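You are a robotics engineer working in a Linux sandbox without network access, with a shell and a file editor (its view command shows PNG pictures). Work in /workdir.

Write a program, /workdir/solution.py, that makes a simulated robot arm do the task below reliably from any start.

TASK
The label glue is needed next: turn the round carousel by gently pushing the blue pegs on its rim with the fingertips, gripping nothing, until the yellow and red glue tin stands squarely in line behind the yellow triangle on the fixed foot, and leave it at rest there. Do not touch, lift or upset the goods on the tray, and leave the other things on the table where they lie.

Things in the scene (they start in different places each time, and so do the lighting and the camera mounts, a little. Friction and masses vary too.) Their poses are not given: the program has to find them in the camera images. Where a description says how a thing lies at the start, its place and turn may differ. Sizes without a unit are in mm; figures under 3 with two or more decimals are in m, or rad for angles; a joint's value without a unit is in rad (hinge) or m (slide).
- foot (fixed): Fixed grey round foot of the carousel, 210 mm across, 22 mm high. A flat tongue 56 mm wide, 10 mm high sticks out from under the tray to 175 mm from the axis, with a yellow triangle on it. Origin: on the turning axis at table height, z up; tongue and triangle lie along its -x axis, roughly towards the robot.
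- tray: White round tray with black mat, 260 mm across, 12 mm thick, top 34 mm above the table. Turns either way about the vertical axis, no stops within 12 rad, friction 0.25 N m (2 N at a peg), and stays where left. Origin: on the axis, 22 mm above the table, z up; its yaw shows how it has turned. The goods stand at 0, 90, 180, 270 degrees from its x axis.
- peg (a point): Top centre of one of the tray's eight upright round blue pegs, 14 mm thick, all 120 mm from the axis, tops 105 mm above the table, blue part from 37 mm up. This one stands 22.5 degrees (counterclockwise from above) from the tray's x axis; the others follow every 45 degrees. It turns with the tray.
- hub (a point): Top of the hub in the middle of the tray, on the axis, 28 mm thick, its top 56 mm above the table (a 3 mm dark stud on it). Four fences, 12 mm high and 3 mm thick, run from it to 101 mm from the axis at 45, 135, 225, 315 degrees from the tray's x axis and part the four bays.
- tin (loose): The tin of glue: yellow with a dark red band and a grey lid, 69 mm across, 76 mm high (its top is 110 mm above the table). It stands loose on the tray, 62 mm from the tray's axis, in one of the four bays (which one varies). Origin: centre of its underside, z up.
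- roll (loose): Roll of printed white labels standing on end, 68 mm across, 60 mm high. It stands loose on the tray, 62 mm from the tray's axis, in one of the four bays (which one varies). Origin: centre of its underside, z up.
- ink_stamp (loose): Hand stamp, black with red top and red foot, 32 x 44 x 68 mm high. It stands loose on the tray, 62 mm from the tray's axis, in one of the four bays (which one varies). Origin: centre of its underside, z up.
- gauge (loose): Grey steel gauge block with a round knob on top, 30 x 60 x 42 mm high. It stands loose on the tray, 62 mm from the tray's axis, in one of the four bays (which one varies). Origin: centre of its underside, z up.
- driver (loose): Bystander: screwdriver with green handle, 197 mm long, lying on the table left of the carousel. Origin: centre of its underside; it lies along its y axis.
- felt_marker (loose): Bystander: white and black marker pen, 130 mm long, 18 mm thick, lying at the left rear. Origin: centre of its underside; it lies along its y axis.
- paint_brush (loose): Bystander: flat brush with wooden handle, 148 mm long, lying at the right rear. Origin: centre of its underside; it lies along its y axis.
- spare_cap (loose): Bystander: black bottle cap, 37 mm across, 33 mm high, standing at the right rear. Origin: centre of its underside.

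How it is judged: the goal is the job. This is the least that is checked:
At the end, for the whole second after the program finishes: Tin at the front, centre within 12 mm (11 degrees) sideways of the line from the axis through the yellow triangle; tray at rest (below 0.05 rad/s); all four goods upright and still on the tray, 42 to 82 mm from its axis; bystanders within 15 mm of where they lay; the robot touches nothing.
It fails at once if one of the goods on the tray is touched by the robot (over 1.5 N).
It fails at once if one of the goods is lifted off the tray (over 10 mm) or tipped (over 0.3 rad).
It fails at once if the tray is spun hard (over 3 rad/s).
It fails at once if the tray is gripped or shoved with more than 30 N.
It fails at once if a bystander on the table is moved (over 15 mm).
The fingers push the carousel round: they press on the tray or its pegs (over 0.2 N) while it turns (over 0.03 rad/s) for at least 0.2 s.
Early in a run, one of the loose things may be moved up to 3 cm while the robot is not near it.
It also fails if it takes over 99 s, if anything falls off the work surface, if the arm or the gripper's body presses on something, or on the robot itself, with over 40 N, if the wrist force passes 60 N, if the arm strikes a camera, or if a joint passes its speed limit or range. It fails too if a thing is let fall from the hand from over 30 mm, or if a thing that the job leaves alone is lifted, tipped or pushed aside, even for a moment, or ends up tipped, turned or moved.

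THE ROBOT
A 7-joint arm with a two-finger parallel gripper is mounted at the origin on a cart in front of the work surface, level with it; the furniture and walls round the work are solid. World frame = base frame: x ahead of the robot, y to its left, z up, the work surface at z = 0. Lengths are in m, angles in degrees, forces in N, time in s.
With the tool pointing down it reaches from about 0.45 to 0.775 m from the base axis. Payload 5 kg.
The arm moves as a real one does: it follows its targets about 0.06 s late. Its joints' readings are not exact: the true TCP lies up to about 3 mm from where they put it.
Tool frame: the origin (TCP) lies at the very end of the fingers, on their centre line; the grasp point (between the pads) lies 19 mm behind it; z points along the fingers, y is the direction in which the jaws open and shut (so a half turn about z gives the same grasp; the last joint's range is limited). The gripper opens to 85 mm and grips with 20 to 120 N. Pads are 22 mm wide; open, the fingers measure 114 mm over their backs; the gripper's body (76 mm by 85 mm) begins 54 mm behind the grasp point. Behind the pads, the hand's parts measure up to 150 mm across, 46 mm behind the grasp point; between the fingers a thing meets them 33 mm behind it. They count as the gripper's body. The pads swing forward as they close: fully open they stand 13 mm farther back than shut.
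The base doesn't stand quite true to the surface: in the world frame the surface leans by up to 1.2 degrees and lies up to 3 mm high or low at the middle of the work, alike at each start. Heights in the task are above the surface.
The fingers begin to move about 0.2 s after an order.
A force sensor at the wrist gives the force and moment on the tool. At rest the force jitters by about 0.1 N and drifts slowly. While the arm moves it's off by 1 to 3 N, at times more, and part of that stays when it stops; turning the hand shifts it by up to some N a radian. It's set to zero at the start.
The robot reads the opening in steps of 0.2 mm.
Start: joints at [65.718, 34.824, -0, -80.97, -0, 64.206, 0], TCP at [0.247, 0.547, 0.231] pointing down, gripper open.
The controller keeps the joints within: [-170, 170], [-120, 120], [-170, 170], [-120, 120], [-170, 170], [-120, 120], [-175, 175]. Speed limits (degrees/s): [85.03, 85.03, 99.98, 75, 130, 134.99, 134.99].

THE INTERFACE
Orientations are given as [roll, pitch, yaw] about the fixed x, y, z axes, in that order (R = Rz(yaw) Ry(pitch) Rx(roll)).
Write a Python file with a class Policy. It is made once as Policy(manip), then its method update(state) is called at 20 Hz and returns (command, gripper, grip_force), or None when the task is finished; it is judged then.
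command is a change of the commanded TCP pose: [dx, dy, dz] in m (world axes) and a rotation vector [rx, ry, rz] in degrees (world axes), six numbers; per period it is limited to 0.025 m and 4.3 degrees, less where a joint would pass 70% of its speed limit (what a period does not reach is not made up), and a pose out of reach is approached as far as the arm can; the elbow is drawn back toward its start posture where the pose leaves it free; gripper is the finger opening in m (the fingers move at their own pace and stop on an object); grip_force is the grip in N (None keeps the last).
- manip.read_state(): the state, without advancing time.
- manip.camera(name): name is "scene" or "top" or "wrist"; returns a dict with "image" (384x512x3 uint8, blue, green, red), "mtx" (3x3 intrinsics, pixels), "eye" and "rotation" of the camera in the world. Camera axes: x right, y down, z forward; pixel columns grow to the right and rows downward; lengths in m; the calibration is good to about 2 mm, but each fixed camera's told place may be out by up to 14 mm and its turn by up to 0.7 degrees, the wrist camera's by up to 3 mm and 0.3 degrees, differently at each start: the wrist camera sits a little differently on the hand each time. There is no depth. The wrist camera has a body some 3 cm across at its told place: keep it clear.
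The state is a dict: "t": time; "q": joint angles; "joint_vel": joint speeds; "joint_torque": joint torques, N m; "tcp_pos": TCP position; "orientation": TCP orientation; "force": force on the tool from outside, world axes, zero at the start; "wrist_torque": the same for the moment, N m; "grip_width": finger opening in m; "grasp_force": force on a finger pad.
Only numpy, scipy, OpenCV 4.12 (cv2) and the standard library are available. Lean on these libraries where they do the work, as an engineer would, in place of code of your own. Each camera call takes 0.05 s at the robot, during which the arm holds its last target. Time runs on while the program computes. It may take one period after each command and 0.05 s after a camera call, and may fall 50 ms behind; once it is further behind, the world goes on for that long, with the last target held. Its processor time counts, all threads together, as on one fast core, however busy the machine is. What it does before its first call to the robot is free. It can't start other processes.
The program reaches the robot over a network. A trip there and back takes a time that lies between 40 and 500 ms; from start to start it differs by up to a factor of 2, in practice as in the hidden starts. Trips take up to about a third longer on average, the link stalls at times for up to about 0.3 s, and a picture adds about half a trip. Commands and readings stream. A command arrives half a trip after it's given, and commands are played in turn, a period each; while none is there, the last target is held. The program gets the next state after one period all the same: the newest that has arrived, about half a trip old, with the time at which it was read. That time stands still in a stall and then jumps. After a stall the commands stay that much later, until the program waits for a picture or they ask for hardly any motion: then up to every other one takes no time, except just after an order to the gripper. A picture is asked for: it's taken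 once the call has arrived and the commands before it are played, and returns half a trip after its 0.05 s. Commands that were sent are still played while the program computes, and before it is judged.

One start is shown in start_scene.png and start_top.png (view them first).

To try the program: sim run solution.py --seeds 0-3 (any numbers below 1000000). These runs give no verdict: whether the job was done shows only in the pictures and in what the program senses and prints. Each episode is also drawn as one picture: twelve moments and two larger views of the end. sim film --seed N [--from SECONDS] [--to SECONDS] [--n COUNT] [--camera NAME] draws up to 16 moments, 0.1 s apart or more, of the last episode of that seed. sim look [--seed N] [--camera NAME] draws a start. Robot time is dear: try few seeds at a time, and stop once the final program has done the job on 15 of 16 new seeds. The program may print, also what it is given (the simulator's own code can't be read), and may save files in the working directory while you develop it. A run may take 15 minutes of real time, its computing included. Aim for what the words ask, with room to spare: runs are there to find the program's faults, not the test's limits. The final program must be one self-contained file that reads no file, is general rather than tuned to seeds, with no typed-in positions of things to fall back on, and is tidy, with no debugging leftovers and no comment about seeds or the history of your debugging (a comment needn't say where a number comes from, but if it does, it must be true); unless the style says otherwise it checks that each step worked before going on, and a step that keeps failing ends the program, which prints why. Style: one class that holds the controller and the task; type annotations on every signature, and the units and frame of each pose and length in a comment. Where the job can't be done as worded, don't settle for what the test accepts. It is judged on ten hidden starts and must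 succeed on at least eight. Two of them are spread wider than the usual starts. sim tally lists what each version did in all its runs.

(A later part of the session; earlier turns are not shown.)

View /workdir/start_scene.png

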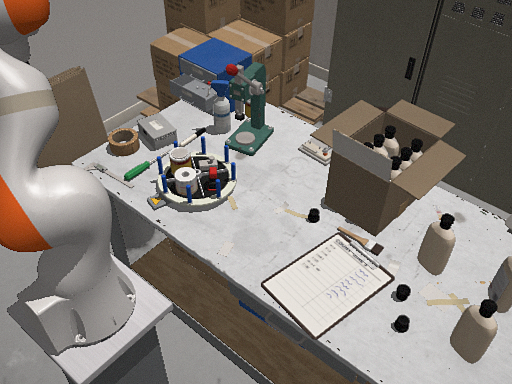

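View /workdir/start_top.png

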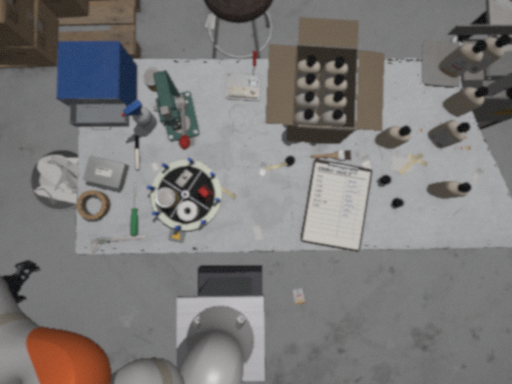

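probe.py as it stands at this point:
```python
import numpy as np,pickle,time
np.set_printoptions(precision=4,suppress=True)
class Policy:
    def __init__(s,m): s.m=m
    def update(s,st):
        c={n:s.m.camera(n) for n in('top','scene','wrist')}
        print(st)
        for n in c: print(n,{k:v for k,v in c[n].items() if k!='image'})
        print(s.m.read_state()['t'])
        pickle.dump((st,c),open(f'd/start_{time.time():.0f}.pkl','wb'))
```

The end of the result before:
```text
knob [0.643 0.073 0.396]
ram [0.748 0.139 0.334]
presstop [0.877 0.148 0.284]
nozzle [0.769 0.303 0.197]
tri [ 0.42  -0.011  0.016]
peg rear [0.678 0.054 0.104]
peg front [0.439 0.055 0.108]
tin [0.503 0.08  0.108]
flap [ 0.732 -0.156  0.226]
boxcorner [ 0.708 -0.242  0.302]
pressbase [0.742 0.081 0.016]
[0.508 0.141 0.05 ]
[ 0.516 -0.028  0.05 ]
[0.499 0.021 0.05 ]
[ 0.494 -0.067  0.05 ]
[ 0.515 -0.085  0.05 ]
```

```bash
cd /workdir; cat > probe.py <<'E'
import numpy as np,pickle,time,cv2,itertools
from scipy.spatial.transform import Rotation as R
np.set_printoptions(precision=4,suppress=True)
def plane(c,uv,z):
    d=R.from_euler('xyz',c['rotation'],degrees=True).apply(np.c_[uv,np.ones(len(uv))]@np.linalg.inv(c['mtx']).T)
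    return (c['eye']+d*((z-c['eye'][2])/d[:,2:]))[:,:2]
def find(c):
    m=cv2.inRange(cv2.cvtColor(c['image'],cv2.COLOR_BGR2HSV),(100,90,40),(125,255,255))
    n,l,s,ce=cv2.connectedComponentsWithStats(m)
    p=plane(c,ce[(s[:,4]>2)&(s[:,4]<120)],0.08)@[1,1j]
    best=(0,)
    for a,b in itertools.permutations(p,2):
        if abs(abs(a-b)-.092)>.015: continue
        w=np.exp(1j*np.pi/4);ce=(b-a*w)/(1-w)
        q=ce+(a-ce)*w**np.arange(8);d=abs(q[:,None]-p).min(1)
        sc=np.clip(1-d/.02,0,1).sum()
        if sc>best[0]:best=(sc,ce)
    print(best);return best[1]
class Policy:
    def __init__(s,m): s.m=m;s.g=s.run();s.w=0.
    def update(s,st):
        s.st=st;c=next(s.g,None)
        return None if c is None else (c,s.w,20)
    def go(s,p,yaw,T):
        d=np.r_[np.array(p)-s.st['tcp_pos'],0,0,yaw-s.st['orientation'][2]]
        for u in np.diff((1-np.cos(np.linspace(0,np.pi,int(T*20))))/2): yield d*u
        for i in range(16): yield np.zeros(6)
        print(s.st['t'],s.st['tcp_pos']-p,s.st['orientation'],s.st['q'],s.st['force'],s.st['grip_width'],s.st['grasp_force'])
    def run(s):
        o={n:s.m.camera(n) for n in('top','scene')}
        c=find(o['top'])
        yield from s.go([c.real-.09,c.imag-.015,.41],90,3.5)
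        o['w1']=s.m.camera('wrist');o['s1']=s.st
        yield from s.go([c.real-.125,c.imag+.015,.41],-90,4.5)
        o['w2']=s.m.camera('wrist');o['s2']=s.st
        a=np.radians(110);p=c+.124*np.exp(1j*a)
        yield from s.go([p.real,p.imag,.145],-70,2.5)
        o['w3']=s.m.camera('wrist');o['s3']=s.st
        o['scene2']=s.m.camera('scene')
        pickle.dump(o,open(f'd/p_{c.real:.3f}_{c.imag:.3f}.pkl','wb'))
E
sim run probe.py --seeds 2-5; python3 -c "
import cv2,numpy as np,pickle,glob
O=[pickle.load(open(f,'rb')) for f in sorted(glob.glob('d/p_*'))]
cv2.imwrite('pics/m.png',np.vstack([np.hstack([o[k]['image'] for k in('w1','w2','w3','scene2')]) for o in O]))"
```

View /workdir/pics/m.png

```text
seed 2: ran (17.31 s)
  peaks (forces smoothed over 0.04 s; joint_speed as a share of its limit): {'wrist_N': 3.36, 'joint_speed': 0.48}
  printed:
    (np.float64(7.824868152996972), np.complex128(0.5328102014685427+0.02941066678963601j))
    5.075 [ 0. -0. -0.] [179.9998   0.0003  89.9991] [ 12.2467   6.7992 -11.5327 -93.076    1.3758  80.2633 -89.4388] [ 0.1823  0.6482 -0.0314] 0.0 0.0
    10.9333 [-0.  0. -0.] [179.9998   0.0003 -89.9994] [  9.7909   2.2483  -3.7015 -97.8755   0.1478  79.881   96.0656] [-2.6587  0.5381 -0.0898] 0.0 0.0
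    14.725 [0. 0. 0.] [-180.        0.0005  -69.9996] [  14.9686   31.5674    2.0937 -101.5869   -1.501    46.8726   87.7785] [-2.5968  0.1001  0.2402] 0.0 0.0
seed 3: ran (16.99 s)
  peaks (forces smoothed over 0.04 s; joint_speed as a share of its limit): {'wrist_N': 4.66, 'joint_speed': 0.48}
  printed:
    (np.float64(7.922706510354772), np.complex128(0.514427827976251-0.07473724963808717j))
    5.0 [ 0. -0.  0.] [179.9993   0.0005  90.    ] [   3.861     5.6647  -17.2283  -94.4598    1.7001   80.1316 -103.5796] [-0.5898  0.3385 -0.2681] 0.0 0.0
    10.725 [-0.  0. -0.] [-180.        0.0005  -90.    ] [  -5.2593    0.0356   -3.464  -100.1305    0.0027   79.834    81.2763] [-1.0923 -2.1458 -0.3489] 0.0 0.0
    14.5083 [-0.  0. -0.] [179.9998   0.0006 -69.9998] [   2.6957   27.777     2.9467 -108.1616   -1.9717   44.1099   76.7191] [-0.8191 -1.9397 -0.1312] 0.0 0.0
seed 4: ran (18.07 s)
  peaks (forces smoothed over 0.04 s; joint_speed as a share of its limit): {'wrist_N': 4.9, 'joint_speed': 0.48}
  printed:
    (np.float64(7.838434393065445), np.complex128(0.5822880619266834-0.03151600084896446j))
    5.4 [ 0. -0. -0.] [179.9986   0.0005  89.9991] [  4.3912  13.8585 -12.1837 -84.8446   2.9286  81.6068 -97.8748] [ 0.9297 -0.5778 -0.0402] 0.0 0.0
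    11.425 [-0.  0.  0.] [179.9999   0.0005 -89.9993] [  5.7426   8.7241  -8.9447 -90.8426   1.3705  80.5406  86.6737] [3.9542 3.9585 0.1004] 0.0 0.0
    15.325 [-0. -0. -0.] [179.9998   0.0005 -70.0002] [  8.3287  35.1433   0.8492 -95.2226  -0.6409  49.6392  79.4383] [ 2.844   4.184  -0.0062] 0.0 0.0
seed 5: ran (17.08 s)
  peaks (forces smoothed over 0.04 s; joint_speed as a share of its limit): {'wrist_N': 6.12, 'joint_speed': 0.48}
  printed:
    (np.float64(7.852886503200665), np.complex128(0.5413156832004838-0.09204291866526888j))
    5.1167 [ 0. -0. -0.] [179.9999   0.0005  89.9995] [   0.337     9.7958  -15.9168  -89.8593    2.7093   80.7236 -105.7958] [-0.7687 -0.3944 -0.0618] 0.0 0.0
    10.8917 [-0.  0. -0.] [-180.        0.0004  -89.9997] [ -4.5014   4.0483  -6.3693 -95.9904   0.4561  79.9865  79.0654] [ 2.3462 -3.8495 -0.0044] 0.0 0.0
    14.6167 [ 0.  0. -0.] [-180.        0.0005  -69.9999] [   1.3776   30.3338    1.8401 -103.7338   -1.2922   45.9526   73.8643] [ 2.7609 -3.315   0.1288] 0.0 0.0
seed 2 drawn, picture: /workdir/pics/film_5_2.png
seed 3 drawn, picture: /workdir/pics/film_5_3.png
seed 4 drawn, picture: /workdir/pics/film_5_4.png
seed 5 drawn, picture: /workdir/pics/film_5_5.png
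4 run
```

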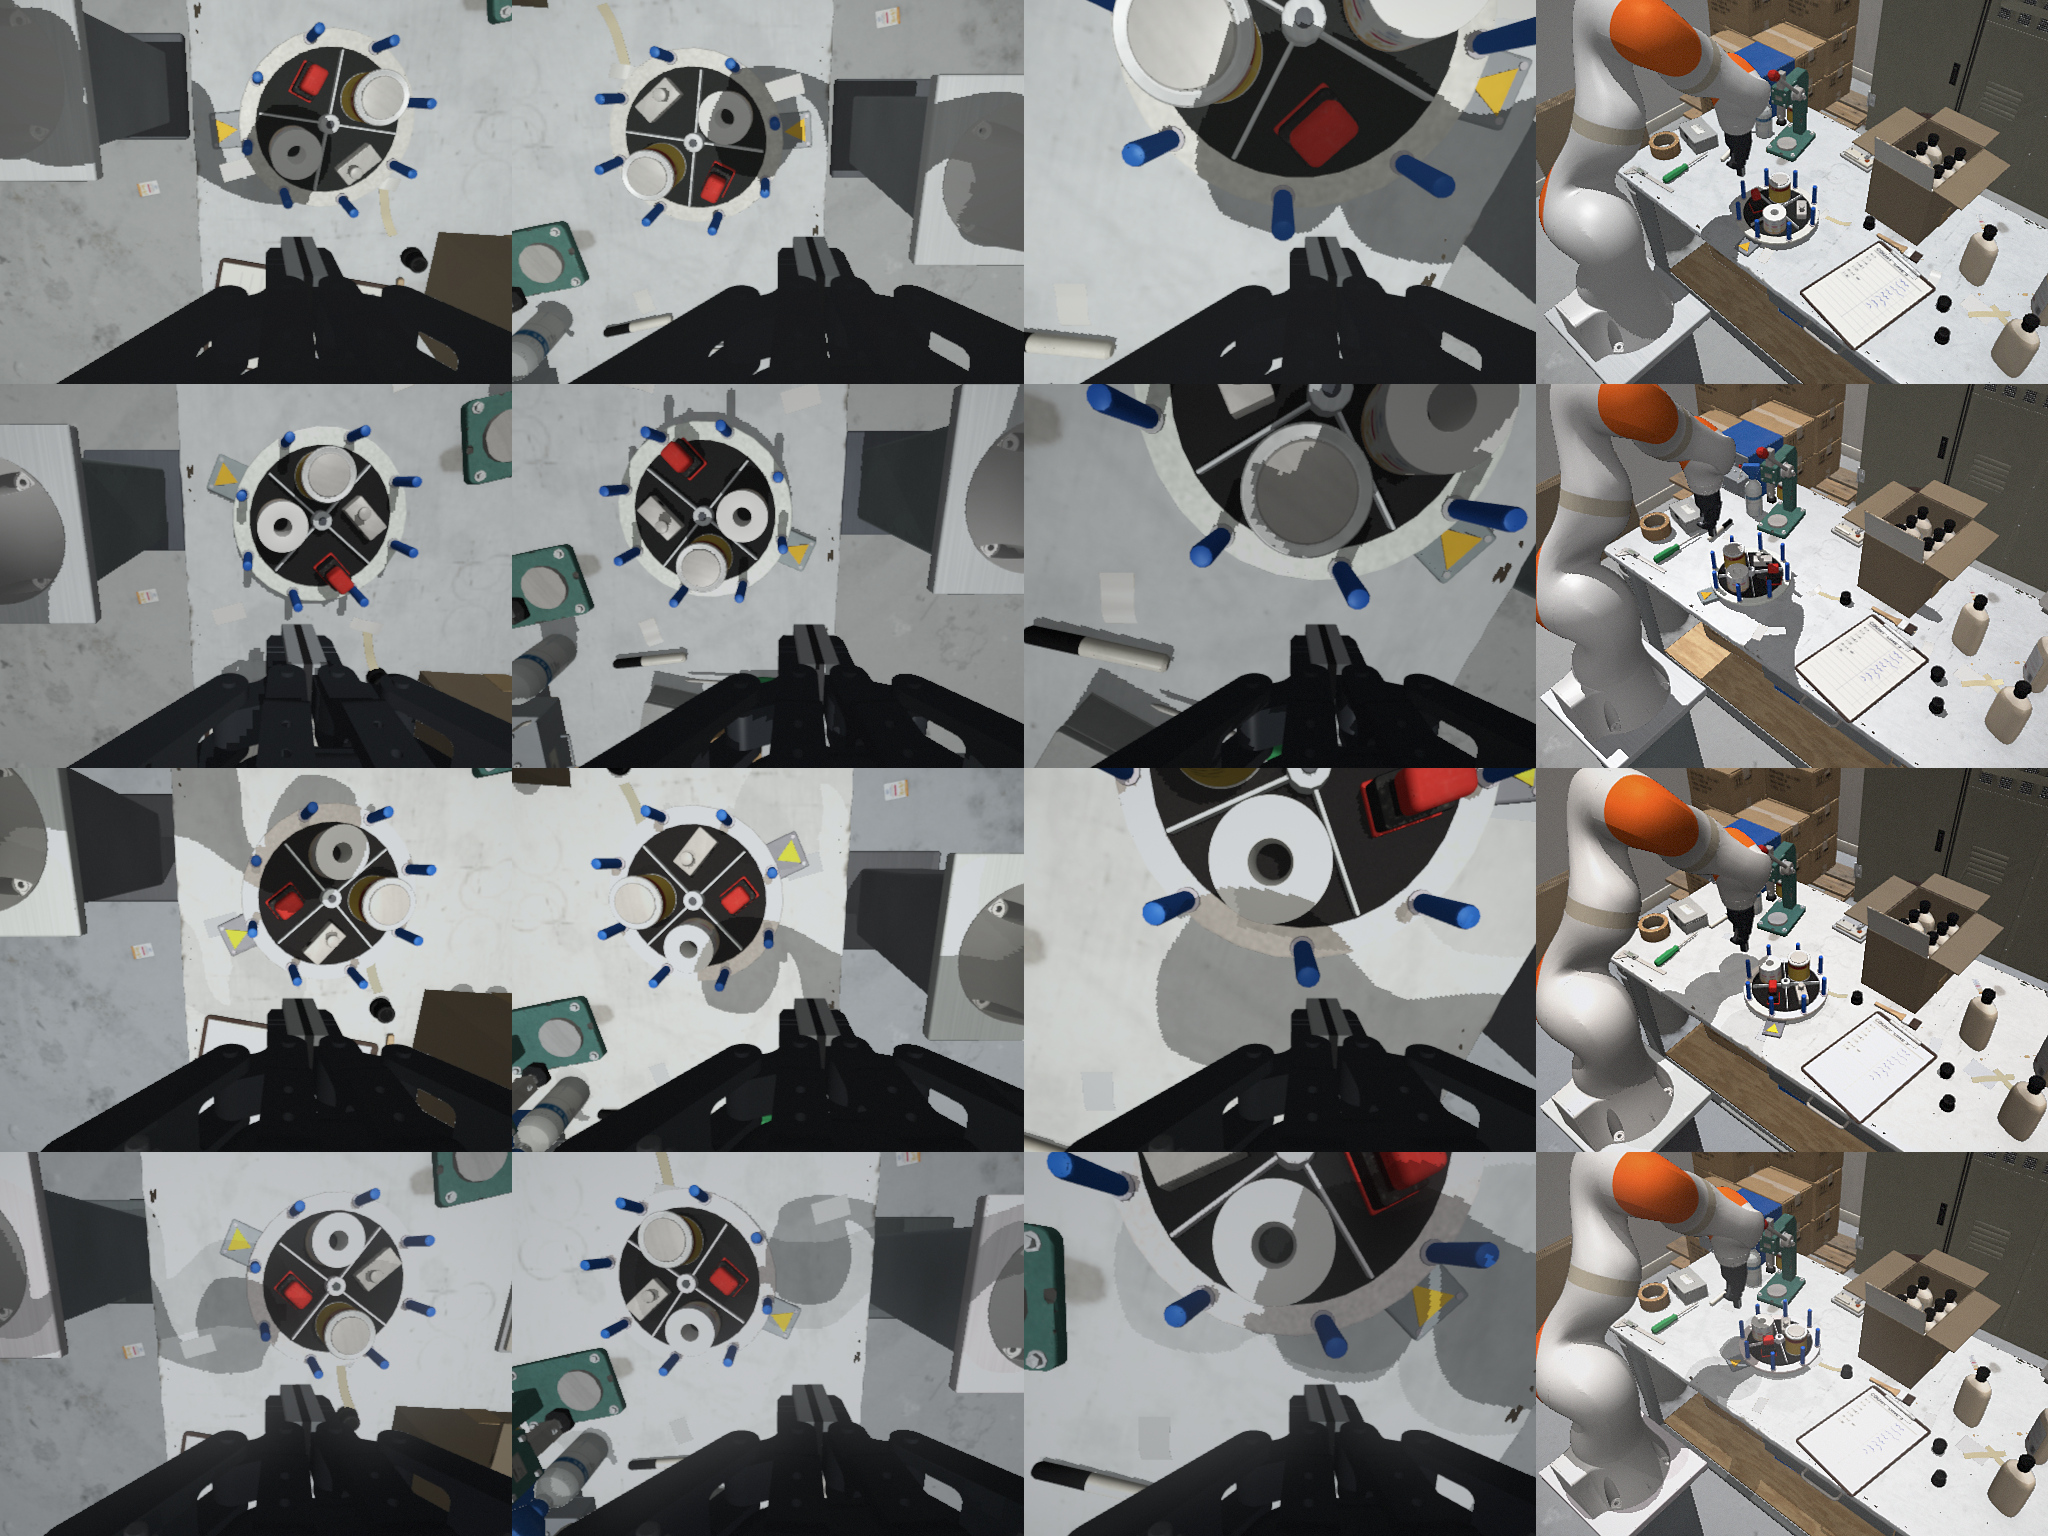

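```bash
cd /workdir; cat > rect.py <<'E'
import cv2,numpy as np,pickle,glob
from scipy.spatial.transform import Rotation as R
def rect(c,cen,z,h=.18,res=.0007):
    g=np.arange(-h,h,res);X,Y=np.meshgrid(g+cen[0],g+cen[1])
    P=(np.dstack([X,Y,X*0+z])-c['eye'])@R.from_euler('xyz',c['rotation'],degrees=True).as_matrix()@c['mtx'].T
    return cv2.remap(c['image'],(P[...,:2]/P[...,2:]).astype('f4'),None,cv2.INTER_CUBIC)
rows=[]
for f in sorted(glob.glob('d/p_*')):
    o=pickle.load(open(f,'rb'));cen=[float(x) for x in f[4:-4].split('_')]
    rows.append(np.vstack([rect(o[k],cen,.11) for k in('w1','w2','w3')]))
cv2.imwrite('pics/m.png',np.hstack(rows))
E
python3 rect.py
```

View /workdir/pics/m.png

View /workdir/pics/film_5_4.png

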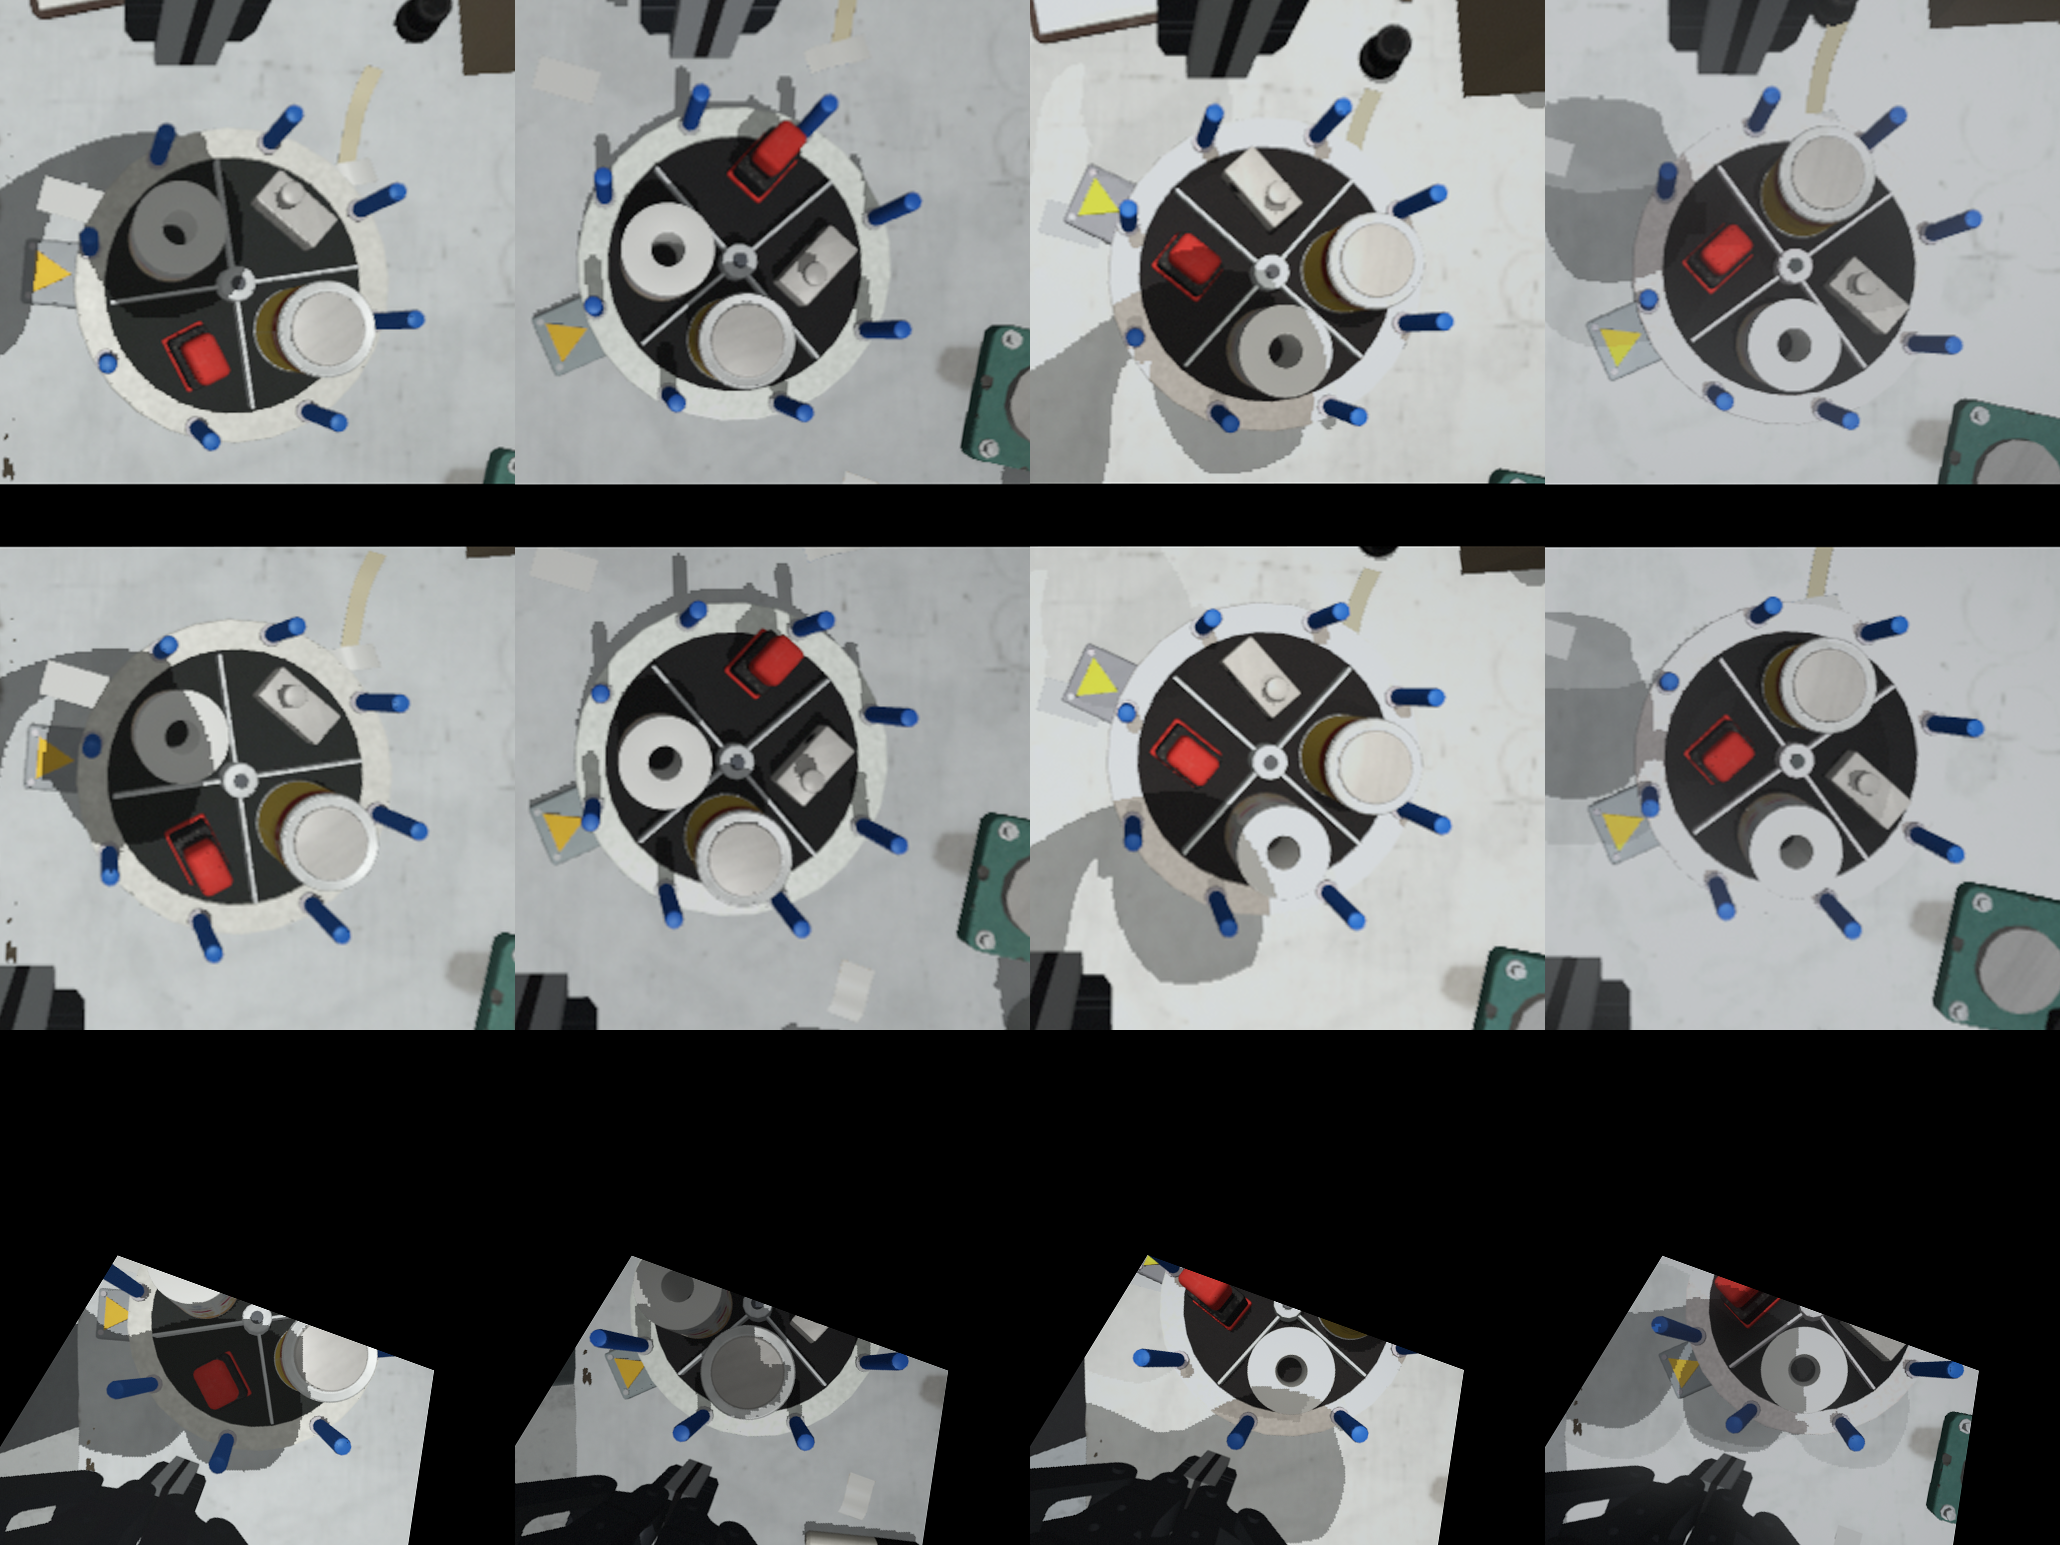

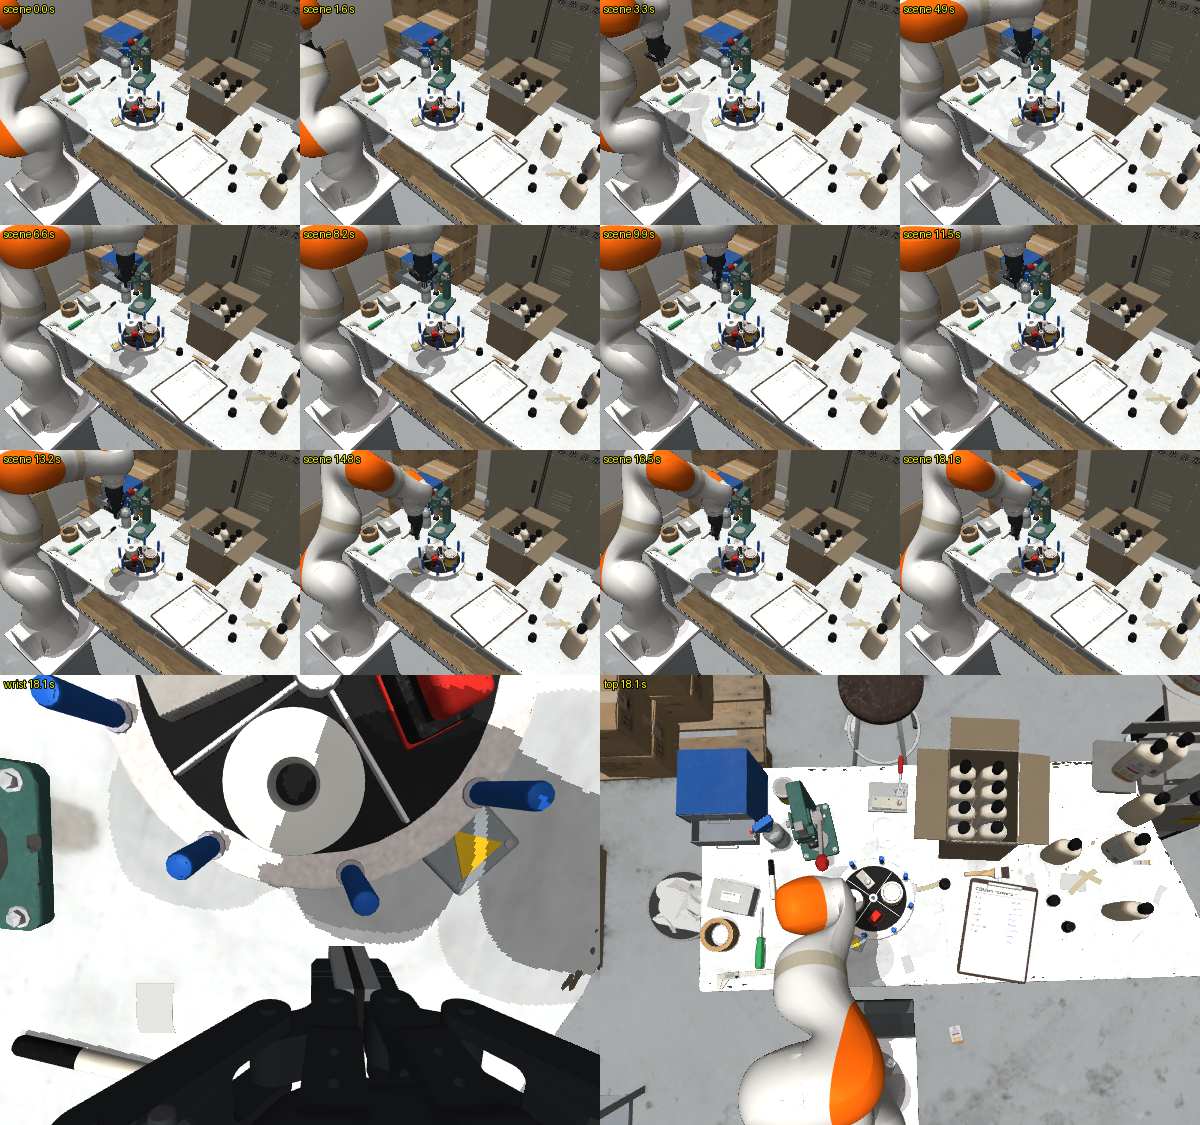

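```bash
cd /workdir; cat > solution.py <<'E'
"""Turn the carousel by its pegs until the glue tin stands behind the yellow triangle.

The fixed cameras find the carousel and the press lever that hangs behind it. The arm then
alternates between a survey from above with the wrist camera and a stroke, in which the shut
fingertips dip in behind a peg and push it along a clear part of the rim.

Conventions, unless a comment says otherwise:
  length, height  m, world frame (heights along z)
  point           complex x + iy, m, world frame, seen from above
  bearing, turn   rad, counterclockwise about the carousel's axis; bearings from world x
  pose            [x, y, z, yaw] of the TCP, tool pointing down; m and rad, world frame
  view            the dict returned by manip.camera
"""
from itertools import permutations, product
from typing import Any, Generator, Optional

import cv2
import numpy as np
from scipy.spatial.transform import Rotation

# A motion yields one command per period: [dx, dy, dz] in m, [rx, ry, rz] in degrees, world axes.
Motion = Generator[np.ndarray, None, Any]


class Policy:
    """Perception, stroke planning and arm control for the carousel task."""

    # The carousel and its goods: radii in m, heights in m above the table.
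    RING_RADIUS, PEG_RADIUS = 0.120, 0.007
    PEG_TOP, PEG_MIDDLE = 0.105, 0.080
    PEG_BEARINGS = np.arange(8) * np.pi / 4  # rad, from any one peg
    MAT_RADIUS, MAT_TOP = 0.105, 0.034
    MARK_RANGE, MARK_TOP = (0.135, 0.175), 0.010  # the triangle: m from the axis, height
    BAY_RADIUS, BAY_PLAY = 0.062, 0.032  # a good's usual distance from the axis, and its play
    TIN_RADIUS, LID_RADIUS, TIN_TOP = 0.0345, 0.027, 0.110
    ROLL_RADIUS, CORE_RADIUS, ROLL_TOP = 0.034, 0.0125, 0.094
    STAMP_RADIUS, STAMP_TOP = 0.027, 0.102

    # Vision. A colour is (hue, hue tolerance, least saturation, least value) in OpenCV's HSV.
    BLUE, YELLOW, RED = (111, 13, 85, 30), (26, 11, 115, 35), (0, 8, 130, 50)
    PIXEL = 0.0007  # m per pixel of a plan picture
    PLAN_HALF = 0.19  # m from a plan picture's centre to its edge

    # Where the hand works.
    SURVEY_Z, HOVER_Z, PUSH_Z = 0.41, 0.14, 0.086  # TCP heights, m, world frame
    SURVEY_SETBACK = 0.11  # m from the axis along world -x
    FINGER_RADIUS = 0.123  # m from the axis: a little outside the pegs, away from the goods
    FINGER_HALF = 0.011  # m from the TCP to the back of a shut fingertip, along tool y
    FINGER_CLEARANCE = 0.025  # least m from the TCP to the side of a good
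    RUN_UP = np.radians(6.0)  # free travel behind a peg before and after a push
    MIN_REACH = 0.435  # m from the base axis
    MAX_X = 0.58  # m, world x: the hand stays over the front of the bench
    LEVER_CLEARANCE = 0.15  # least horizontal m from the TCP to the press lever's knob
    MAX_TWIST = np.radians(155.0)  # tool yaw relative to the arm's own direction

    # Control. Speeds are peaks, in m/s of the TCP and rad/s of its yaw.
    PERIOD = 0.05  # s
    RAMP = 0.45  # s to get up to speed
    TRAVEL_SPEED, DIP_SPEED, PUSH_SPEED = 0.24, 0.07, 0.055
    YAW_SPEED = np.radians(65.0)
    FORCE_LIMIT = 16.0  # N of change at the wrist that breaks off a dip or a push
    TOLERANCE = np.radians(1.5)  # tin's bearing from the triangle's: 1.6 mm sideways
    ATTEMPTS = 3
    LAST_STROKE_TIME = 84.0  # s; a stroke begun later might not end within the time limit

    def __init__(self, manip: Any) -> None:
        self.manip = manip
        self.state: dict = {}
        self.pose = np.zeros(4)  # commanded pose
        self.knobs = np.zeros(0, complex)  # points: tall red things to keep away from
        self.axis = 0j  # point: the carousel's axis at the height of the peg tops
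        self.pegs = np.zeros(8)  # bearings
        self.tin = 0.0  # bearing
        self.mark = 0.0  # bearing of the triangle
        self.goods: list[tuple[complex, float]] = []  # (point, radius in m) of the tall goods
        self.shortfall: dict[tuple[int, bool], float] = {}  # rad a push loses, by way and side
        self.task = self._run()

    def update(self, state: dict) -> Optional[tuple[np.ndarray, float, float]]:
        """Give the next command; the fingers stay shut (0 m) at the least grip force."""
        self.state = state
        try:
            return next(self.task), 0.0, 20.0
        except StopIteration:
            return None
        except RuntimeError as reason:
            print(f"Stopped: {reason}.")
            return None

    # ---------------------------------------------------------------- task

    def _run(self) -> Motion:
        """Survey and push until the tin is seen in line, with the hand well clear."""
        self.pose = self._measured_pose()
        yield from self._retry(self._look_from_afar)
        yield from self._survey()
        failures = 0
        while abs(error := self._wrap(self.mark - self.tin)) > self.TOLERANCE:
            if self.state["t"] > self.LAST_STROKE_TIME:
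                raise RuntimeError(f"out of time with {np.degrees(error):.1f} degrees to go")
            peg, turn = self._plan_stroke(error)
            way = int(np.sign(turn))
            kind = (way, bool(np.sin(peg + turn) > 0))
            extra = self.shortfall.get(kind, 0.0)
            expected = self.tin + turn
            unhindered = yield from self._stroke(peg, peg + turn + way * extra, way)
            yield from self._survey()
            missing = way * self._wrap(expected - self.tin)
            if unhindered and abs(missing) < self.RUN_UP:
                self.shortfall[kind] = float(np.clip(extra + missing, -self.RUN_UP, self.RUN_UP))
                continue
            failures += 1
            reason = "the tray did not follow the push" if unhindered else "the hand was blocked"
            if failures == self.ATTEMPTS:
                raise RuntimeError(reason)
            print(f"Trying again: {reason}.")
        print(f"Done: the tin stands {np.degrees(abs(error)):.1f} degrees off the triangle's line.")

    def _retry(self, look: Any) -> Motion:
        """Repeat a look until it succeeds; pass on its complaint if it keeps failing."""
        for attempt in range(1, self.ATTEMPTS + 1):
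            try:
                return (yield from look(attempt))
            except RuntimeError as reason:
                if attempt == self.ATTEMPTS:
                    raise
                print(f"Looking again: {reason}.")

    def _look_from_afar(self, attempt: int) -> Motion:
        """Find the carousel roughly, and the press lever, with the fixed cameras."""
        yield from self._hold(0.5 * (attempt - 1))
        top, scene = self.manip.camera("top"), self.manip.camera("scene")
        pixels = self._spots(self._mask(top["image"], self.BLUE), 3, 120)
        self.axis, self.pegs = self._fit_ring(self._on_plane(top, pixels, self.PEG_MIDDLE), 0.015)
        self.knobs = self._find_knobs(top, scene)

    def _survey(self) -> Motion:
        """Measure the carousel from above."""
        yield from self._retry(self._look_from_above)

    def _look_from_above(self, attempt: int) -> Motion:
        """Take and read a wrist picture; each further attempt is made from a little higher."""
        side = 1 if self.pose[3] >= 0 else -1
        place = self.axis - self.SURVEY_SETBACK - 0.015j * side  # point: centres the picture
        while np.abs(place - self.knobs).min() < self.LEVER_CLEARANCE:
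            place -= 0.01
        height = self.SURVEY_Z + 0.03 * (attempt - 1)
        goal = np.array([place.real, place.imag, height, side * np.pi / 2])  # pose
        yield from self._follow([goal], self.TRAVEL_SPEED)
        yield from self._arrive()
        self._read_carousel(self.manip.camera("wrist"))

    def _stroke(self, start: float, end: float, way: int) -> Motion:
        """Push the peg at bearing `start` to bearing `end`; return False if blocked.

        `way` is +1 for counterclockwise, -1 for clockwise. The hand ends above the pegs.
        """
        sweep = self._push_poses(np.linspace(start - way * self.RUN_UP, end, 90), way)
        yield from self._follow([self._above(sweep[0])], self.TRAVEL_SPEED)
        yield from self._arrive()
        if self.state["grip_width"] > 0.003:  # m
            raise RuntimeError("the fingers did not shut")
        rest = np.array(self.state["force"])
        unhindered = ((yield from self._follow(sweep[:1], self.DIP_SPEED, rest))
                      and (yield from self._follow(sweep, self.PUSH_SPEED, rest)))
        if unhindered:
            retreat = self._push_poses(np.array([end - way * self.RUN_UP]), way)
        else:
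            retreat = [self._measured_pose()]
        yield from self._follow(retreat, self.DIP_SPEED)
        yield from self._follow([self._above(self.pose)], self.TRAVEL_SPEED)
        return unhindered

    # ------------------------------------------------------------ planning

    def _plan_stroke(self, error: float) -> tuple[float, float]:
        """Choose (peg's bearing, turn) for the safe push that leaves least of the turn `error`."""
        options = []
        for way, peg in product((1, -1), self.pegs % (2 * np.pi)):
            wanted = (way * error) % (2 * np.pi)
            travel = np.append(np.arange(-self.RUN_UP, wanted, 0.01), wanted)  # rad
            poses = self._push_poses(peg + way * travel, way)
            safe = np.logical_and.accumulate(self._in_workspace(poses))
            run_up = poses[travel <= 0, :2] @ [1, 1j]  # points; later the goods move along
            room = min(np.abs(run_up - point).min() - radius for point, radius in self.goods)
            turn = travel[safe].max(initial=0.0)
            if room >= self.FINGER_CLEARANCE and turn >= min(wanted, self.RUN_UP):
                # 10 mm more room beside the goods is worth 0.01 rad of turn.
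                options.append((wanted - turn - room, float(peg), float(way * turn)))
        if not options:
            raise RuntimeError("no peg can be pushed safely")
        return min(options)[1:]

    def _push_poses(self, bearings: np.ndarray, way: int) -> np.ndarray:
        """Poses with a finger's back flat against a peg at each bearing, camera inwards."""
        offset = self.FINGER_RADIUS - 1j * way * (self.PEG_RADIUS + self.FINGER_HALF)
        points = self.axis + offset * np.exp(1j * bearings)
        heights = np.full(len(bearings), self.PUSH_Z)
        return np.column_stack([points.real, points.imag, heights, bearings - np.pi])

    def _in_workspace(self, poses: np.ndarray) -> np.ndarray:
        """Which poses are within the arm's range and clear of the tall things on the bench."""
        points = poses[:, :2] @ [1, 1j]
        return ((np.abs(points) >= self.MIN_REACH) & (points.real <= self.MAX_X)
                & (np.abs(points[:, None] - self.knobs).min(axis=1) >= self.LEVER_CLEARANCE)
                & (np.abs(poses[:, 3] - np.angle(points)) <= self.MAX_TWIST))

    def _above(self, pose: np.ndarray) -> np.ndarray:
        """The pose straight above `pose` that clears the pegs and the goods."""
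        return np.array([pose[0], pose[1], self.HOVER_Z, pose[3]])

    @staticmethod
    def _wrap(angle: float) -> float:
        """The same angle within -pi..pi rad."""
        return float((angle + np.pi) % (2 * np.pi) - np.pi)

    # ------------------------------------------------------------- control

    def _measured_pose(self) -> np.ndarray:
        """The pose last reported, with its yaw taken nearest to the commanded one."""
        yaw = self.pose[3] + self._wrap(np.radians(self.state["orientation"][2]) - self.pose[3])
        return np.append(self.state["tcp_pos"], yaw)

    def _follow(self, poses: Any, speed: float, rest: Optional[np.ndarray] = None) -> Motion:
        """Move smoothly through the poses at up to `speed` m/s.

        Given the wrist force at `rest` (N, world axes), break off and return False on a jam.
        """
        path = np.vstack([self.pose, poses])
        legs = np.diff(path, axis=0)
        durations = np.maximum(np.linalg.norm(legs[:, :3], axis=1) / speed,
                               np.abs(legs[:, 3]) / self.YAW_SPEED)
        times = np.append(0.0, np.cumsum(durations))
        pace = np.convolve(np.ones(int(times[-1] / self.PERIOD) + 1),
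                           np.ones(round(self.RAMP / self.PERIOD)))
        for time in times[-1] * np.cumsum(pace) / pace.sum():
            if rest is not None and np.linalg.norm(self.state["force"] - rest) > self.FORCE_LIMIT:
                return False
            target = np.array([np.interp(time, times, column) for column in path.T])
            step, self.pose = target - self.pose, target
            yield np.array([*step[:3], 0.0, 0.0, np.degrees(step[3])])
        return True

    def _arrive(self) -> Motion:
        """Wait until the arm rests at the commanded pose, making up any motion it dropped."""
        goal = self.pose
        for _ in range(self.ATTEMPTS):
            for command in self._hold(2.5):
                miss = self._measured_pose() - goal  # m and rad
                if (np.linalg.norm(miss[:3]) < 0.001 and abs(miss[3]) < 0.01
                        and np.abs(self.state["joint_vel"]).max() < 2.0):  # degrees/s
                    return
                yield command
            self.pose = self._measured_pose()
            yield from self._follow([goal], self.DIP_SPEED)
        raise RuntimeError("the arm does not reach its target")

    def _hold(self, seconds: float) -> Motion:
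        """Keep the commanded pose."""
        for _ in range(round(seconds / self.PERIOD)):
            yield np.zeros(6)

    # ---------------------------------------------------------- perception

    def _read_carousel(self, view: dict) -> None:
        """Update the axis, pegs, goods and triangle from a wrist view of the whole carousel."""
        self.axis, self.pegs = self._fit_ring(self._find_peg_tops(view), 0.005)
        # The tin and the roll are equally wide: one has a lid, the other a hollow core.
        bays = (self.BAY_RADIUS - self.BAY_PLAY, self.BAY_RADIUS + self.BAY_PLAY)
        tin = self._find_circles(view, "tin", self.TIN_TOP, bays,
                                 {self.TIN_RADIUS: 0.5, self.LID_RADIUS: 0.5,
                                  self.CORE_RADIUS: -0.25})
        roll = self._find_circles(view, "roll", self.ROLL_TOP, bays,
                                  {self.ROLL_RADIUS: 0.5, self.CORE_RADIUS: 0.5})
        if abs(tin - roll) < self.TIN_RADIUS:
            raise RuntimeError("the tin cannot be told from the roll")
        # The gauge is left out: it is lower than the fingertips ever go.
        self.goods = [(tin, self.TIN_RADIUS), (roll, self.ROLL_RADIUS),
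                      (self._find_stamp(view), self.STAMP_RADIUS)]
        # Each bearing is taken from the axis at about its own height, as the table leans.
        mat = self._find_circles(view, "mat", self.MAT_TOP, (0.0, 0.008), {self.MAT_RADIUS: 1.0})
        self.tin = float(np.angle(tin - self.axis))
        self.mark = float(np.angle(self._find_mark(view) - mat))

    def _fit_ring(self, points: np.ndarray, slack: float) -> tuple[complex, np.ndarray]:
        """Fit the ring of pegs to those points within `slack` m of it: (axis, peg bearings)."""
        spokes = np.exp(1j * self.PEG_BEARINGS)
        best = np.zeros((0, 2), int)  # pairs of (peg, point) indices
        for first, second in permutations(points, 2):
            arm = (second - first) / (spokes[1] - 1)  # from the axis to `first`, if neighbours
            if abs(abs(arm) - self.RING_RADIUS) < slack:
                gaps = np.abs((first + arm * (spokes - 1))[:, None] - points)
                pairs = np.column_stack([np.arange(8), gaps.argmin(axis=1)])
                best = max(best, pairs[gaps.min(axis=1) < slack], key=len)
        if len(best) < 5:
            raise RuntimeError("the ring of blue pegs is not in sight")
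        design = np.column_stack([np.ones(len(best)), spokes[best[:, 0]]])
        axis, arm = np.linalg.lstsq(design, points[best[:, 1]], rcond=None)[0]
        return complex(axis), np.angle(arm) + self.PEG_BEARINGS

    def _find_peg_tops(self, view: dict) -> np.ndarray:
        """Points of the peg tops: each is the end of a blue streak farthest from the camera."""
        tops = []
        for blob in self._blobs(view, self.BLUE, self.PEG_TOP):
            away = np.exp(1j * np.angle(blob.mean() - complex(*view["eye"][:2])))
            local = (blob - blob.mean()) / away  # m, along and across the streak
            tops.append(blob.mean() + away * (local.real.max() - np.ptp(local.imag) / 2))
        return np.array(tops)

    def _find_mark(self, view: dict) -> complex:
        """Point at the middle of the yellow triangle, on the robot's side of the carousel."""
        near, far = self.MARK_RANGE
        blobs = [blob for blob in self._blobs(view, self.YELLOW, self.MARK_TOP)
                 if near < abs(blob.mean() - self.axis) < far and blob.mean().real < self.axis.real]
        if not blobs:
            raise RuntimeError("the yellow triangle is not in sight")
        return complex(max(blobs, key=len).mean())

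    def _find_stamp(self, view: dict) -> complex:
        """Point at the middle of the stamp's red top."""
        blobs = [blob for blob in self._blobs(view, self.RED, self.STAMP_TOP)
                 if abs(blob.mean() - self.axis) < self.RING_RADIUS]
        if not blobs:
            raise RuntimeError("the stamp is not in sight")
        return complex(max(blobs, key=len).mean())

    def _find_circles(self, view: dict, name: str, height: float, span: tuple[float, float],
                      circles: dict[float, float]) -> complex:
        """Centre point of concentric edges {radius in m: weight}, `span` m from the axis.

        Only the direction of an edge counts, so shadows and lighting matter little.
        """
        plan, points = self._plan_picture(view, height)
        grey = np.log(cv2.cvtColor(plan, cv2.COLOR_BGR2GRAY).astype(np.float32) + 30)
        dx, dy = cv2.Sobel(grey, -1, 1, 0), cv2.Sobel(grey, -1, 0, 1)
        edges = (dx + 1j * dy) ** 2 / (dx ** 2 + dy ** 2 + 0.08 ** 2)
        size = int(max(circles) / self.PIXEL) + 6
        steps = np.arange(-size, size + 1) * self.PIXEL
        offsets = steps + 1j * steps[:, None]  # m from the circles' centre
        kernel = np.zeros(offsets.shape, complex)
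        for radius, weight in circles.items():
            band = np.exp(-0.5 * ((np.abs(offsets) - radius) / 0.001) ** 2)
            kernel += weight * band / band.sum() * np.exp(2j * np.angle(offsets))
        score = sum(cv2.filter2D(part(edges).astype(np.float32), -1, part(kernel).copy())
                    for part in (np.real, np.imag))
        distance = np.abs(points - self.axis)
        score[(distance < span[0]) | (distance > span[1])] = 0
        if score.max() < 0.25:
            raise RuntimeError(f"the {name} is not in sight")
        return complex(points.flat[score.argmax()])

    def _find_knobs(self, top: dict, scene: dict) -> np.ndarray:
        """Points of the red knobs that both fixed cameras see high above the bench."""
        spots = [self._spots(self._mask(view["image"], self.RED), 40, 600) for view in (top, scene)]
        cameras = [self._projection(top), self._projection(scene)]
        knobs = []
        for pixels in product(*spots):
            place = cv2.triangulatePoints(*cameras, *pixels).ravel()
            place /= place[3]  # [x, y, z, 1], m, world frame
            seen = np.array(cameras) @ place
            miss = np.abs(seen[:, :2] / seen[:, 2:] - pixels).max()  # pixels
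            if miss < 12 and 2 * self.TIN_TOP < place[2] < 0.7:
                knobs.append(complex(*place[:2]))
        if not knobs:
            raise RuntimeError("the press lever, which the arm must avoid, is not in sight")
        return np.array(knobs)

    def _blobs(self, view: dict, colour: tuple, height: float) -> list[np.ndarray]:
        """The points of each sizeable patch of a colour round the carousel, at a height."""
        plan, points = self._plan_picture(view, height)
        brush = cv2.getStructuringElement(cv2.MORPH_ELLIPSE, (7, 7))
        mask = cv2.morphologyEx(self._mask(plan, colour), cv2.MORPH_OPEN, brush)
        count, labels, stats, _ = cv2.connectedComponentsWithStats(mask)
        areas = stats[:, cv2.CC_STAT_AREA] * self.PIXEL ** 2  # m^2
        return [points[labels == k] for k in range(1, count) if areas[k] > 60e-6]

    def _plan_picture(self, view: dict, height: float) -> tuple[np.ndarray, np.ndarray]:
        """The view redrawn round the axis on the level plane at a height, and each pixel's point."""
        steps = np.arange(-self.PLAN_HALF, self.PLAN_HALF, self.PIXEL)
        points = self.axis + steps + 1j * steps[:, None]
        grid = np.array([[self.PIXEL, 0, points[0, 0].real], [0, self.PIXEL, points[0, 0].imag],
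                         [0, 0, 1]])
        plan = cv2.warpPerspective(view["image"], self._homography(view, height) @ grid,
                                   points.shape, flags=cv2.INTER_CUBIC | cv2.WARP_INVERSE_MAP)
        return plan, points

    def _on_plane(self, view: dict, pixels: np.ndarray, height: float) -> np.ndarray:
        """The points that the pixels (column, row) show on the level plane at a height."""
        x, y, scale = np.linalg.solve(self._homography(view, height),
                                      np.vstack([pixels.T, np.ones(len(pixels))]))
        return (x + 1j * y) / scale

    def _homography(self, view: dict, height: float) -> np.ndarray:
        """The 3x3 map from world (x, y, 1) at a height to pixels."""
        return self._projection(view) @ [[1, 0, 0], [0, 1, 0], [0, 0, height], [0, 0, 1]]

    @staticmethod
    def _projection(view: dict) -> np.ndarray:
        """The 3x4 map from world (x, y, z, 1) to pixels."""
        to_camera = Rotation.from_euler("xyz", view["rotation"], degrees=True).as_matrix().T
        return view["mtx"] @ np.column_stack([to_camera, -to_camera @ view["eye"]])

    @staticmethod
    def _mask(image: np.ndarray, colour: tuple) -> np.ndarray:
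        """1 where the picture has the colour, 0 elsewhere."""
        hue, saturation, value = cv2.split(cv2.cvtColor(image, cv2.COLOR_BGR2HSV))
        off_hue = np.abs((hue.astype(np.int16) - colour[0] + 90) % 180 - 90)
        return np.uint8((off_hue <= colour[1]) & (saturation >= colour[2]) & (value >= colour[3]))

    @staticmethod
    def _spots(mask: np.ndarray, least: int, most: int) -> np.ndarray:
        """Centres (column, row) of the mask's patches of `least` to `most` pixels."""
        _, _, stats, centres = cv2.connectedComponentsWithStats(mask)
        areas = stats[:, cv2.CC_STAT_AREA]
        return centres[(areas >= least) & (areas <= most)]
E
cat > off.py <<'E'
import numpy as np,pickle,glob,time,cv2
np.set_printoptions(precision=3,suppress=True,linewidth=200)
src=open('solution.py').read().replace("        if score.max() <","        self.sc[name]=(round(float(score.max()),2),round(float(score[abs(points-points.flat[score.argmax()])>.012].max()),2))\n        if score.max() <").replace("        return complex(axis), np","        self.sc['ring']=(len(best),round(float(abs(arm))*1e3,1),round(float(abs(design@[axis,arm]-points[best[:,1]]).max())*1e3,1))\n        return complex(axis), np")
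exec(src)
if __name__=='__main__':
  for f in sorted(glob.glob('d/p_*')):
    o=pickle.load(open(f,'rb'))
    class M: camera=staticmethod(lambda n:o[n])
    p=Policy(M);p.sc={};list(p._look_from_afar(1));print(f,np.round(p.axis,4),p.knobs,p.sc)
    for k in('w1','w2'):
        t=time.process_time();p._read_carousel(o[k]);t=time.process_time()-t
        print(' ',np.round(p.axis,4),np.degrees([p.pegs[0]%(np.pi/4),p.tin,p.mark]),np.array([abs(g-p.axis) for g,r in p.goods]),p.sc,round(t,2))
        out=[]
        for z,span,rs in((.034,(0,.008),np.arange(.1,.11,.0005)),(.11,(.04,.08),np.arange(.024,.03,.0005)),(.094,(.05,.07),np.arange(.0105,.016,.0005))):
            b=[]
            for r in rs:
                try:c=p._find_circles(o[k],'x',z,span,{r:1});b.append((p.sc['x'][0],round(float(r),4),str(np.round((c-p.axis)*1e3,1))))
                except RuntimeError:pass
            out.append(max(b))
        p.sc.pop('x');print('     ',out)
        T=p._find_peg_tops(o['w3']);P=p.axis+.12*np.exp(1j*p.pegs);print('      hover',np.array([(t-P[abs(P-t).argmin()])*1e3 for t in T]).round(1))
E
python3 off.py
```

```text
d/p_0.514_-0.075.pkl (0.5143-0.0749j) [0.642+0.066j 0.489-0.058j] {'ring': (8, 120.7, 0.5)}
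  (0.5115-0.0612j) [  14.159   35.399 -175.282] [0.062 0.062 0.066] {'ring': (8, 119.4, 0.6), 'tin': (0.64, 0.38), 'roll': (0.75, 0.37), 'mat': (0.75, 0.0)} 0.37
      [(0.75, 0.105, '(0.4-1j)'), (0.65, 0.0255, '(52.9+36.1j)'), (0.68, 0.0125, '(-50-37.4j)')]
      hover [15.9+5.5j  3.4-3.3j  1.9-4.3j  3.3-4.8j]
  (0.5136-0.0621j) [  14.158   35.399 -175.244] [0.062 0.063 0.065] {'ring': (8, 119.7, 0.4), 'tin': (0.63, 0.33), 'roll': (0.75, 0.42), 'mat': (0.76, 0.0)} 0.4
      [(0.76, 0.105, '(0.4+0.4j)'), (0.64, 0.0255, '(52.9+37.5j)'), (0.73, 0.0125, '(-50-36.7j)')]
      hover [13.9+6.4j  1.4-2.4j -0.2-3.6j  1.2-3.8j]
d/p_0.533_0.029.pkl (0.5328+0.0291j) [0.65 +0.08j  0.511-0.054j] {'ring': (8, 121.5, 1.0)}
  (0.5201+0.0252j) [ 27.021  94.105 156.611] [0.063 0.059 0.077] {'ring': (8, 118.9, 0.7), 'tin': (0.66, 0.36), 'roll': (0.86, 0.42), 'mat': (0.76, 0.0)} 0.38
      [(0.82, 0.104, '(0.4-0.3j)'), (0.6, 0.0295, '(-9.4+61.3j)'), (0.85, 0.0125, '(-59.1-3.8j)')]
      hover [ 2.2+1.5j -2.7+0.6j  1.8-0.4j -0.7-1.3j]
  (0.5179+0.0275j) [ 26.924  94.794 156.75 ] [0.062 0.059 0.079] {'ring': (8, 118.8, 0.8), 'tin': (0.56, 0.36), 'roll': (0.88, 0.38), 'mat': (0.64, 0.0)} 0.34
      [(0.72, 0.104, '(0.4+0.4j)'), (0.59, 0.0295, '(-1+58.5j)'), (0.88, 0.012, '(-59.1-3.8j)')]
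      hover [ 4.5-1.j  -0.8-1.6j  3.9-2.8j  1.4-3.4j]
d/p_0.541_-0.092.pkl (0.5413-0.0921j) [0.644+0.068j 0.463-0.097j] {'ring': (8, 119.9, 0.4)}
  (0.5415-0.0873j) [  19.616   -2.217 -155.294] [0.062 0.061 0.065] {'ring': (8, 118.9, 0.5), 'tin': (0.58, 0.39), 'roll': (0.81, 0.34), 'mat': (0.69, 0.0)} 0.35
      [(0.75, 0.104, '(0.4-0.3j)'), (0.62, 0.0255, '(64.1-3.1j)'), (0.84, 0.0125, '(1.8+61.3j)')]
      hover [25. +16.9j  2.9 -7.4j -0.  -9.2j  2.4 -9.2j]
  (0.54-0.0936j) [  19.521   -2.217 -155.271] [0.062 0.061 0.065] {'ring': (8, 118.8, 0.6), 'tin': (0.58, 0.37), 'roll': (0.75, 0.39), 'mat': (0.6, 0.0)} 0.37
      [(0.66, 0.104, '(0.4+0.4j)'), (0.63, 0.0255, '(64.1-1.7j)'), (0.86, 0.0125, '(1.8+61.3j)')]
      hover [27.6+23.8j  4.8 -1.3j  1.3 -2.9j  3.6 -3.j ]
d/p_0.582_-0.032.pkl (0.582-0.0316j) [0.635+0.071j 0.5  -0.056j] {'ring': (8, 119.2, 1.1)}
  (0.5892-0.032j) [ 31.339 -80.093 156.131] [0.059 0.062 0.06 ] {'ring': (8, 118.4, 0.8), 'tin': (0.6, 0.37), 'roll': (0.84, 0.37), 'mat': (0.67, 0.0)} 0.39
      [(0.77, 0.104, '(0.4-1j)'), (0.59, 0.0295, '(11.6-54.2j)'), (0.87, 0.0125, '(-9.4+61.3j)')]
      hover [ 6.9-3.2j -0.2-5.j   6. -5.6j  3.1-6.6j]
  (0.5904-0.0346j) [ 31.142 -80.761 156.215] [0.059 0.063 0.06 ] {'ring': (8, 118.4, 0.3), 'tin': (0.63, 0.34), 'roll': (0.76, 0.42), 'mat': (0.66, 0.0)} 0.43
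      [(0.75, 0.104, '(0.4+0.4j)'), (0.62, 0.0255, '(11.6-58.4j)'), (0.88, 0.0125, '(-9.4+62j)')]
      hover [ 5.9-0.8j -1.2-2.j   4.5-3.2j  1.5-3.9j]
```

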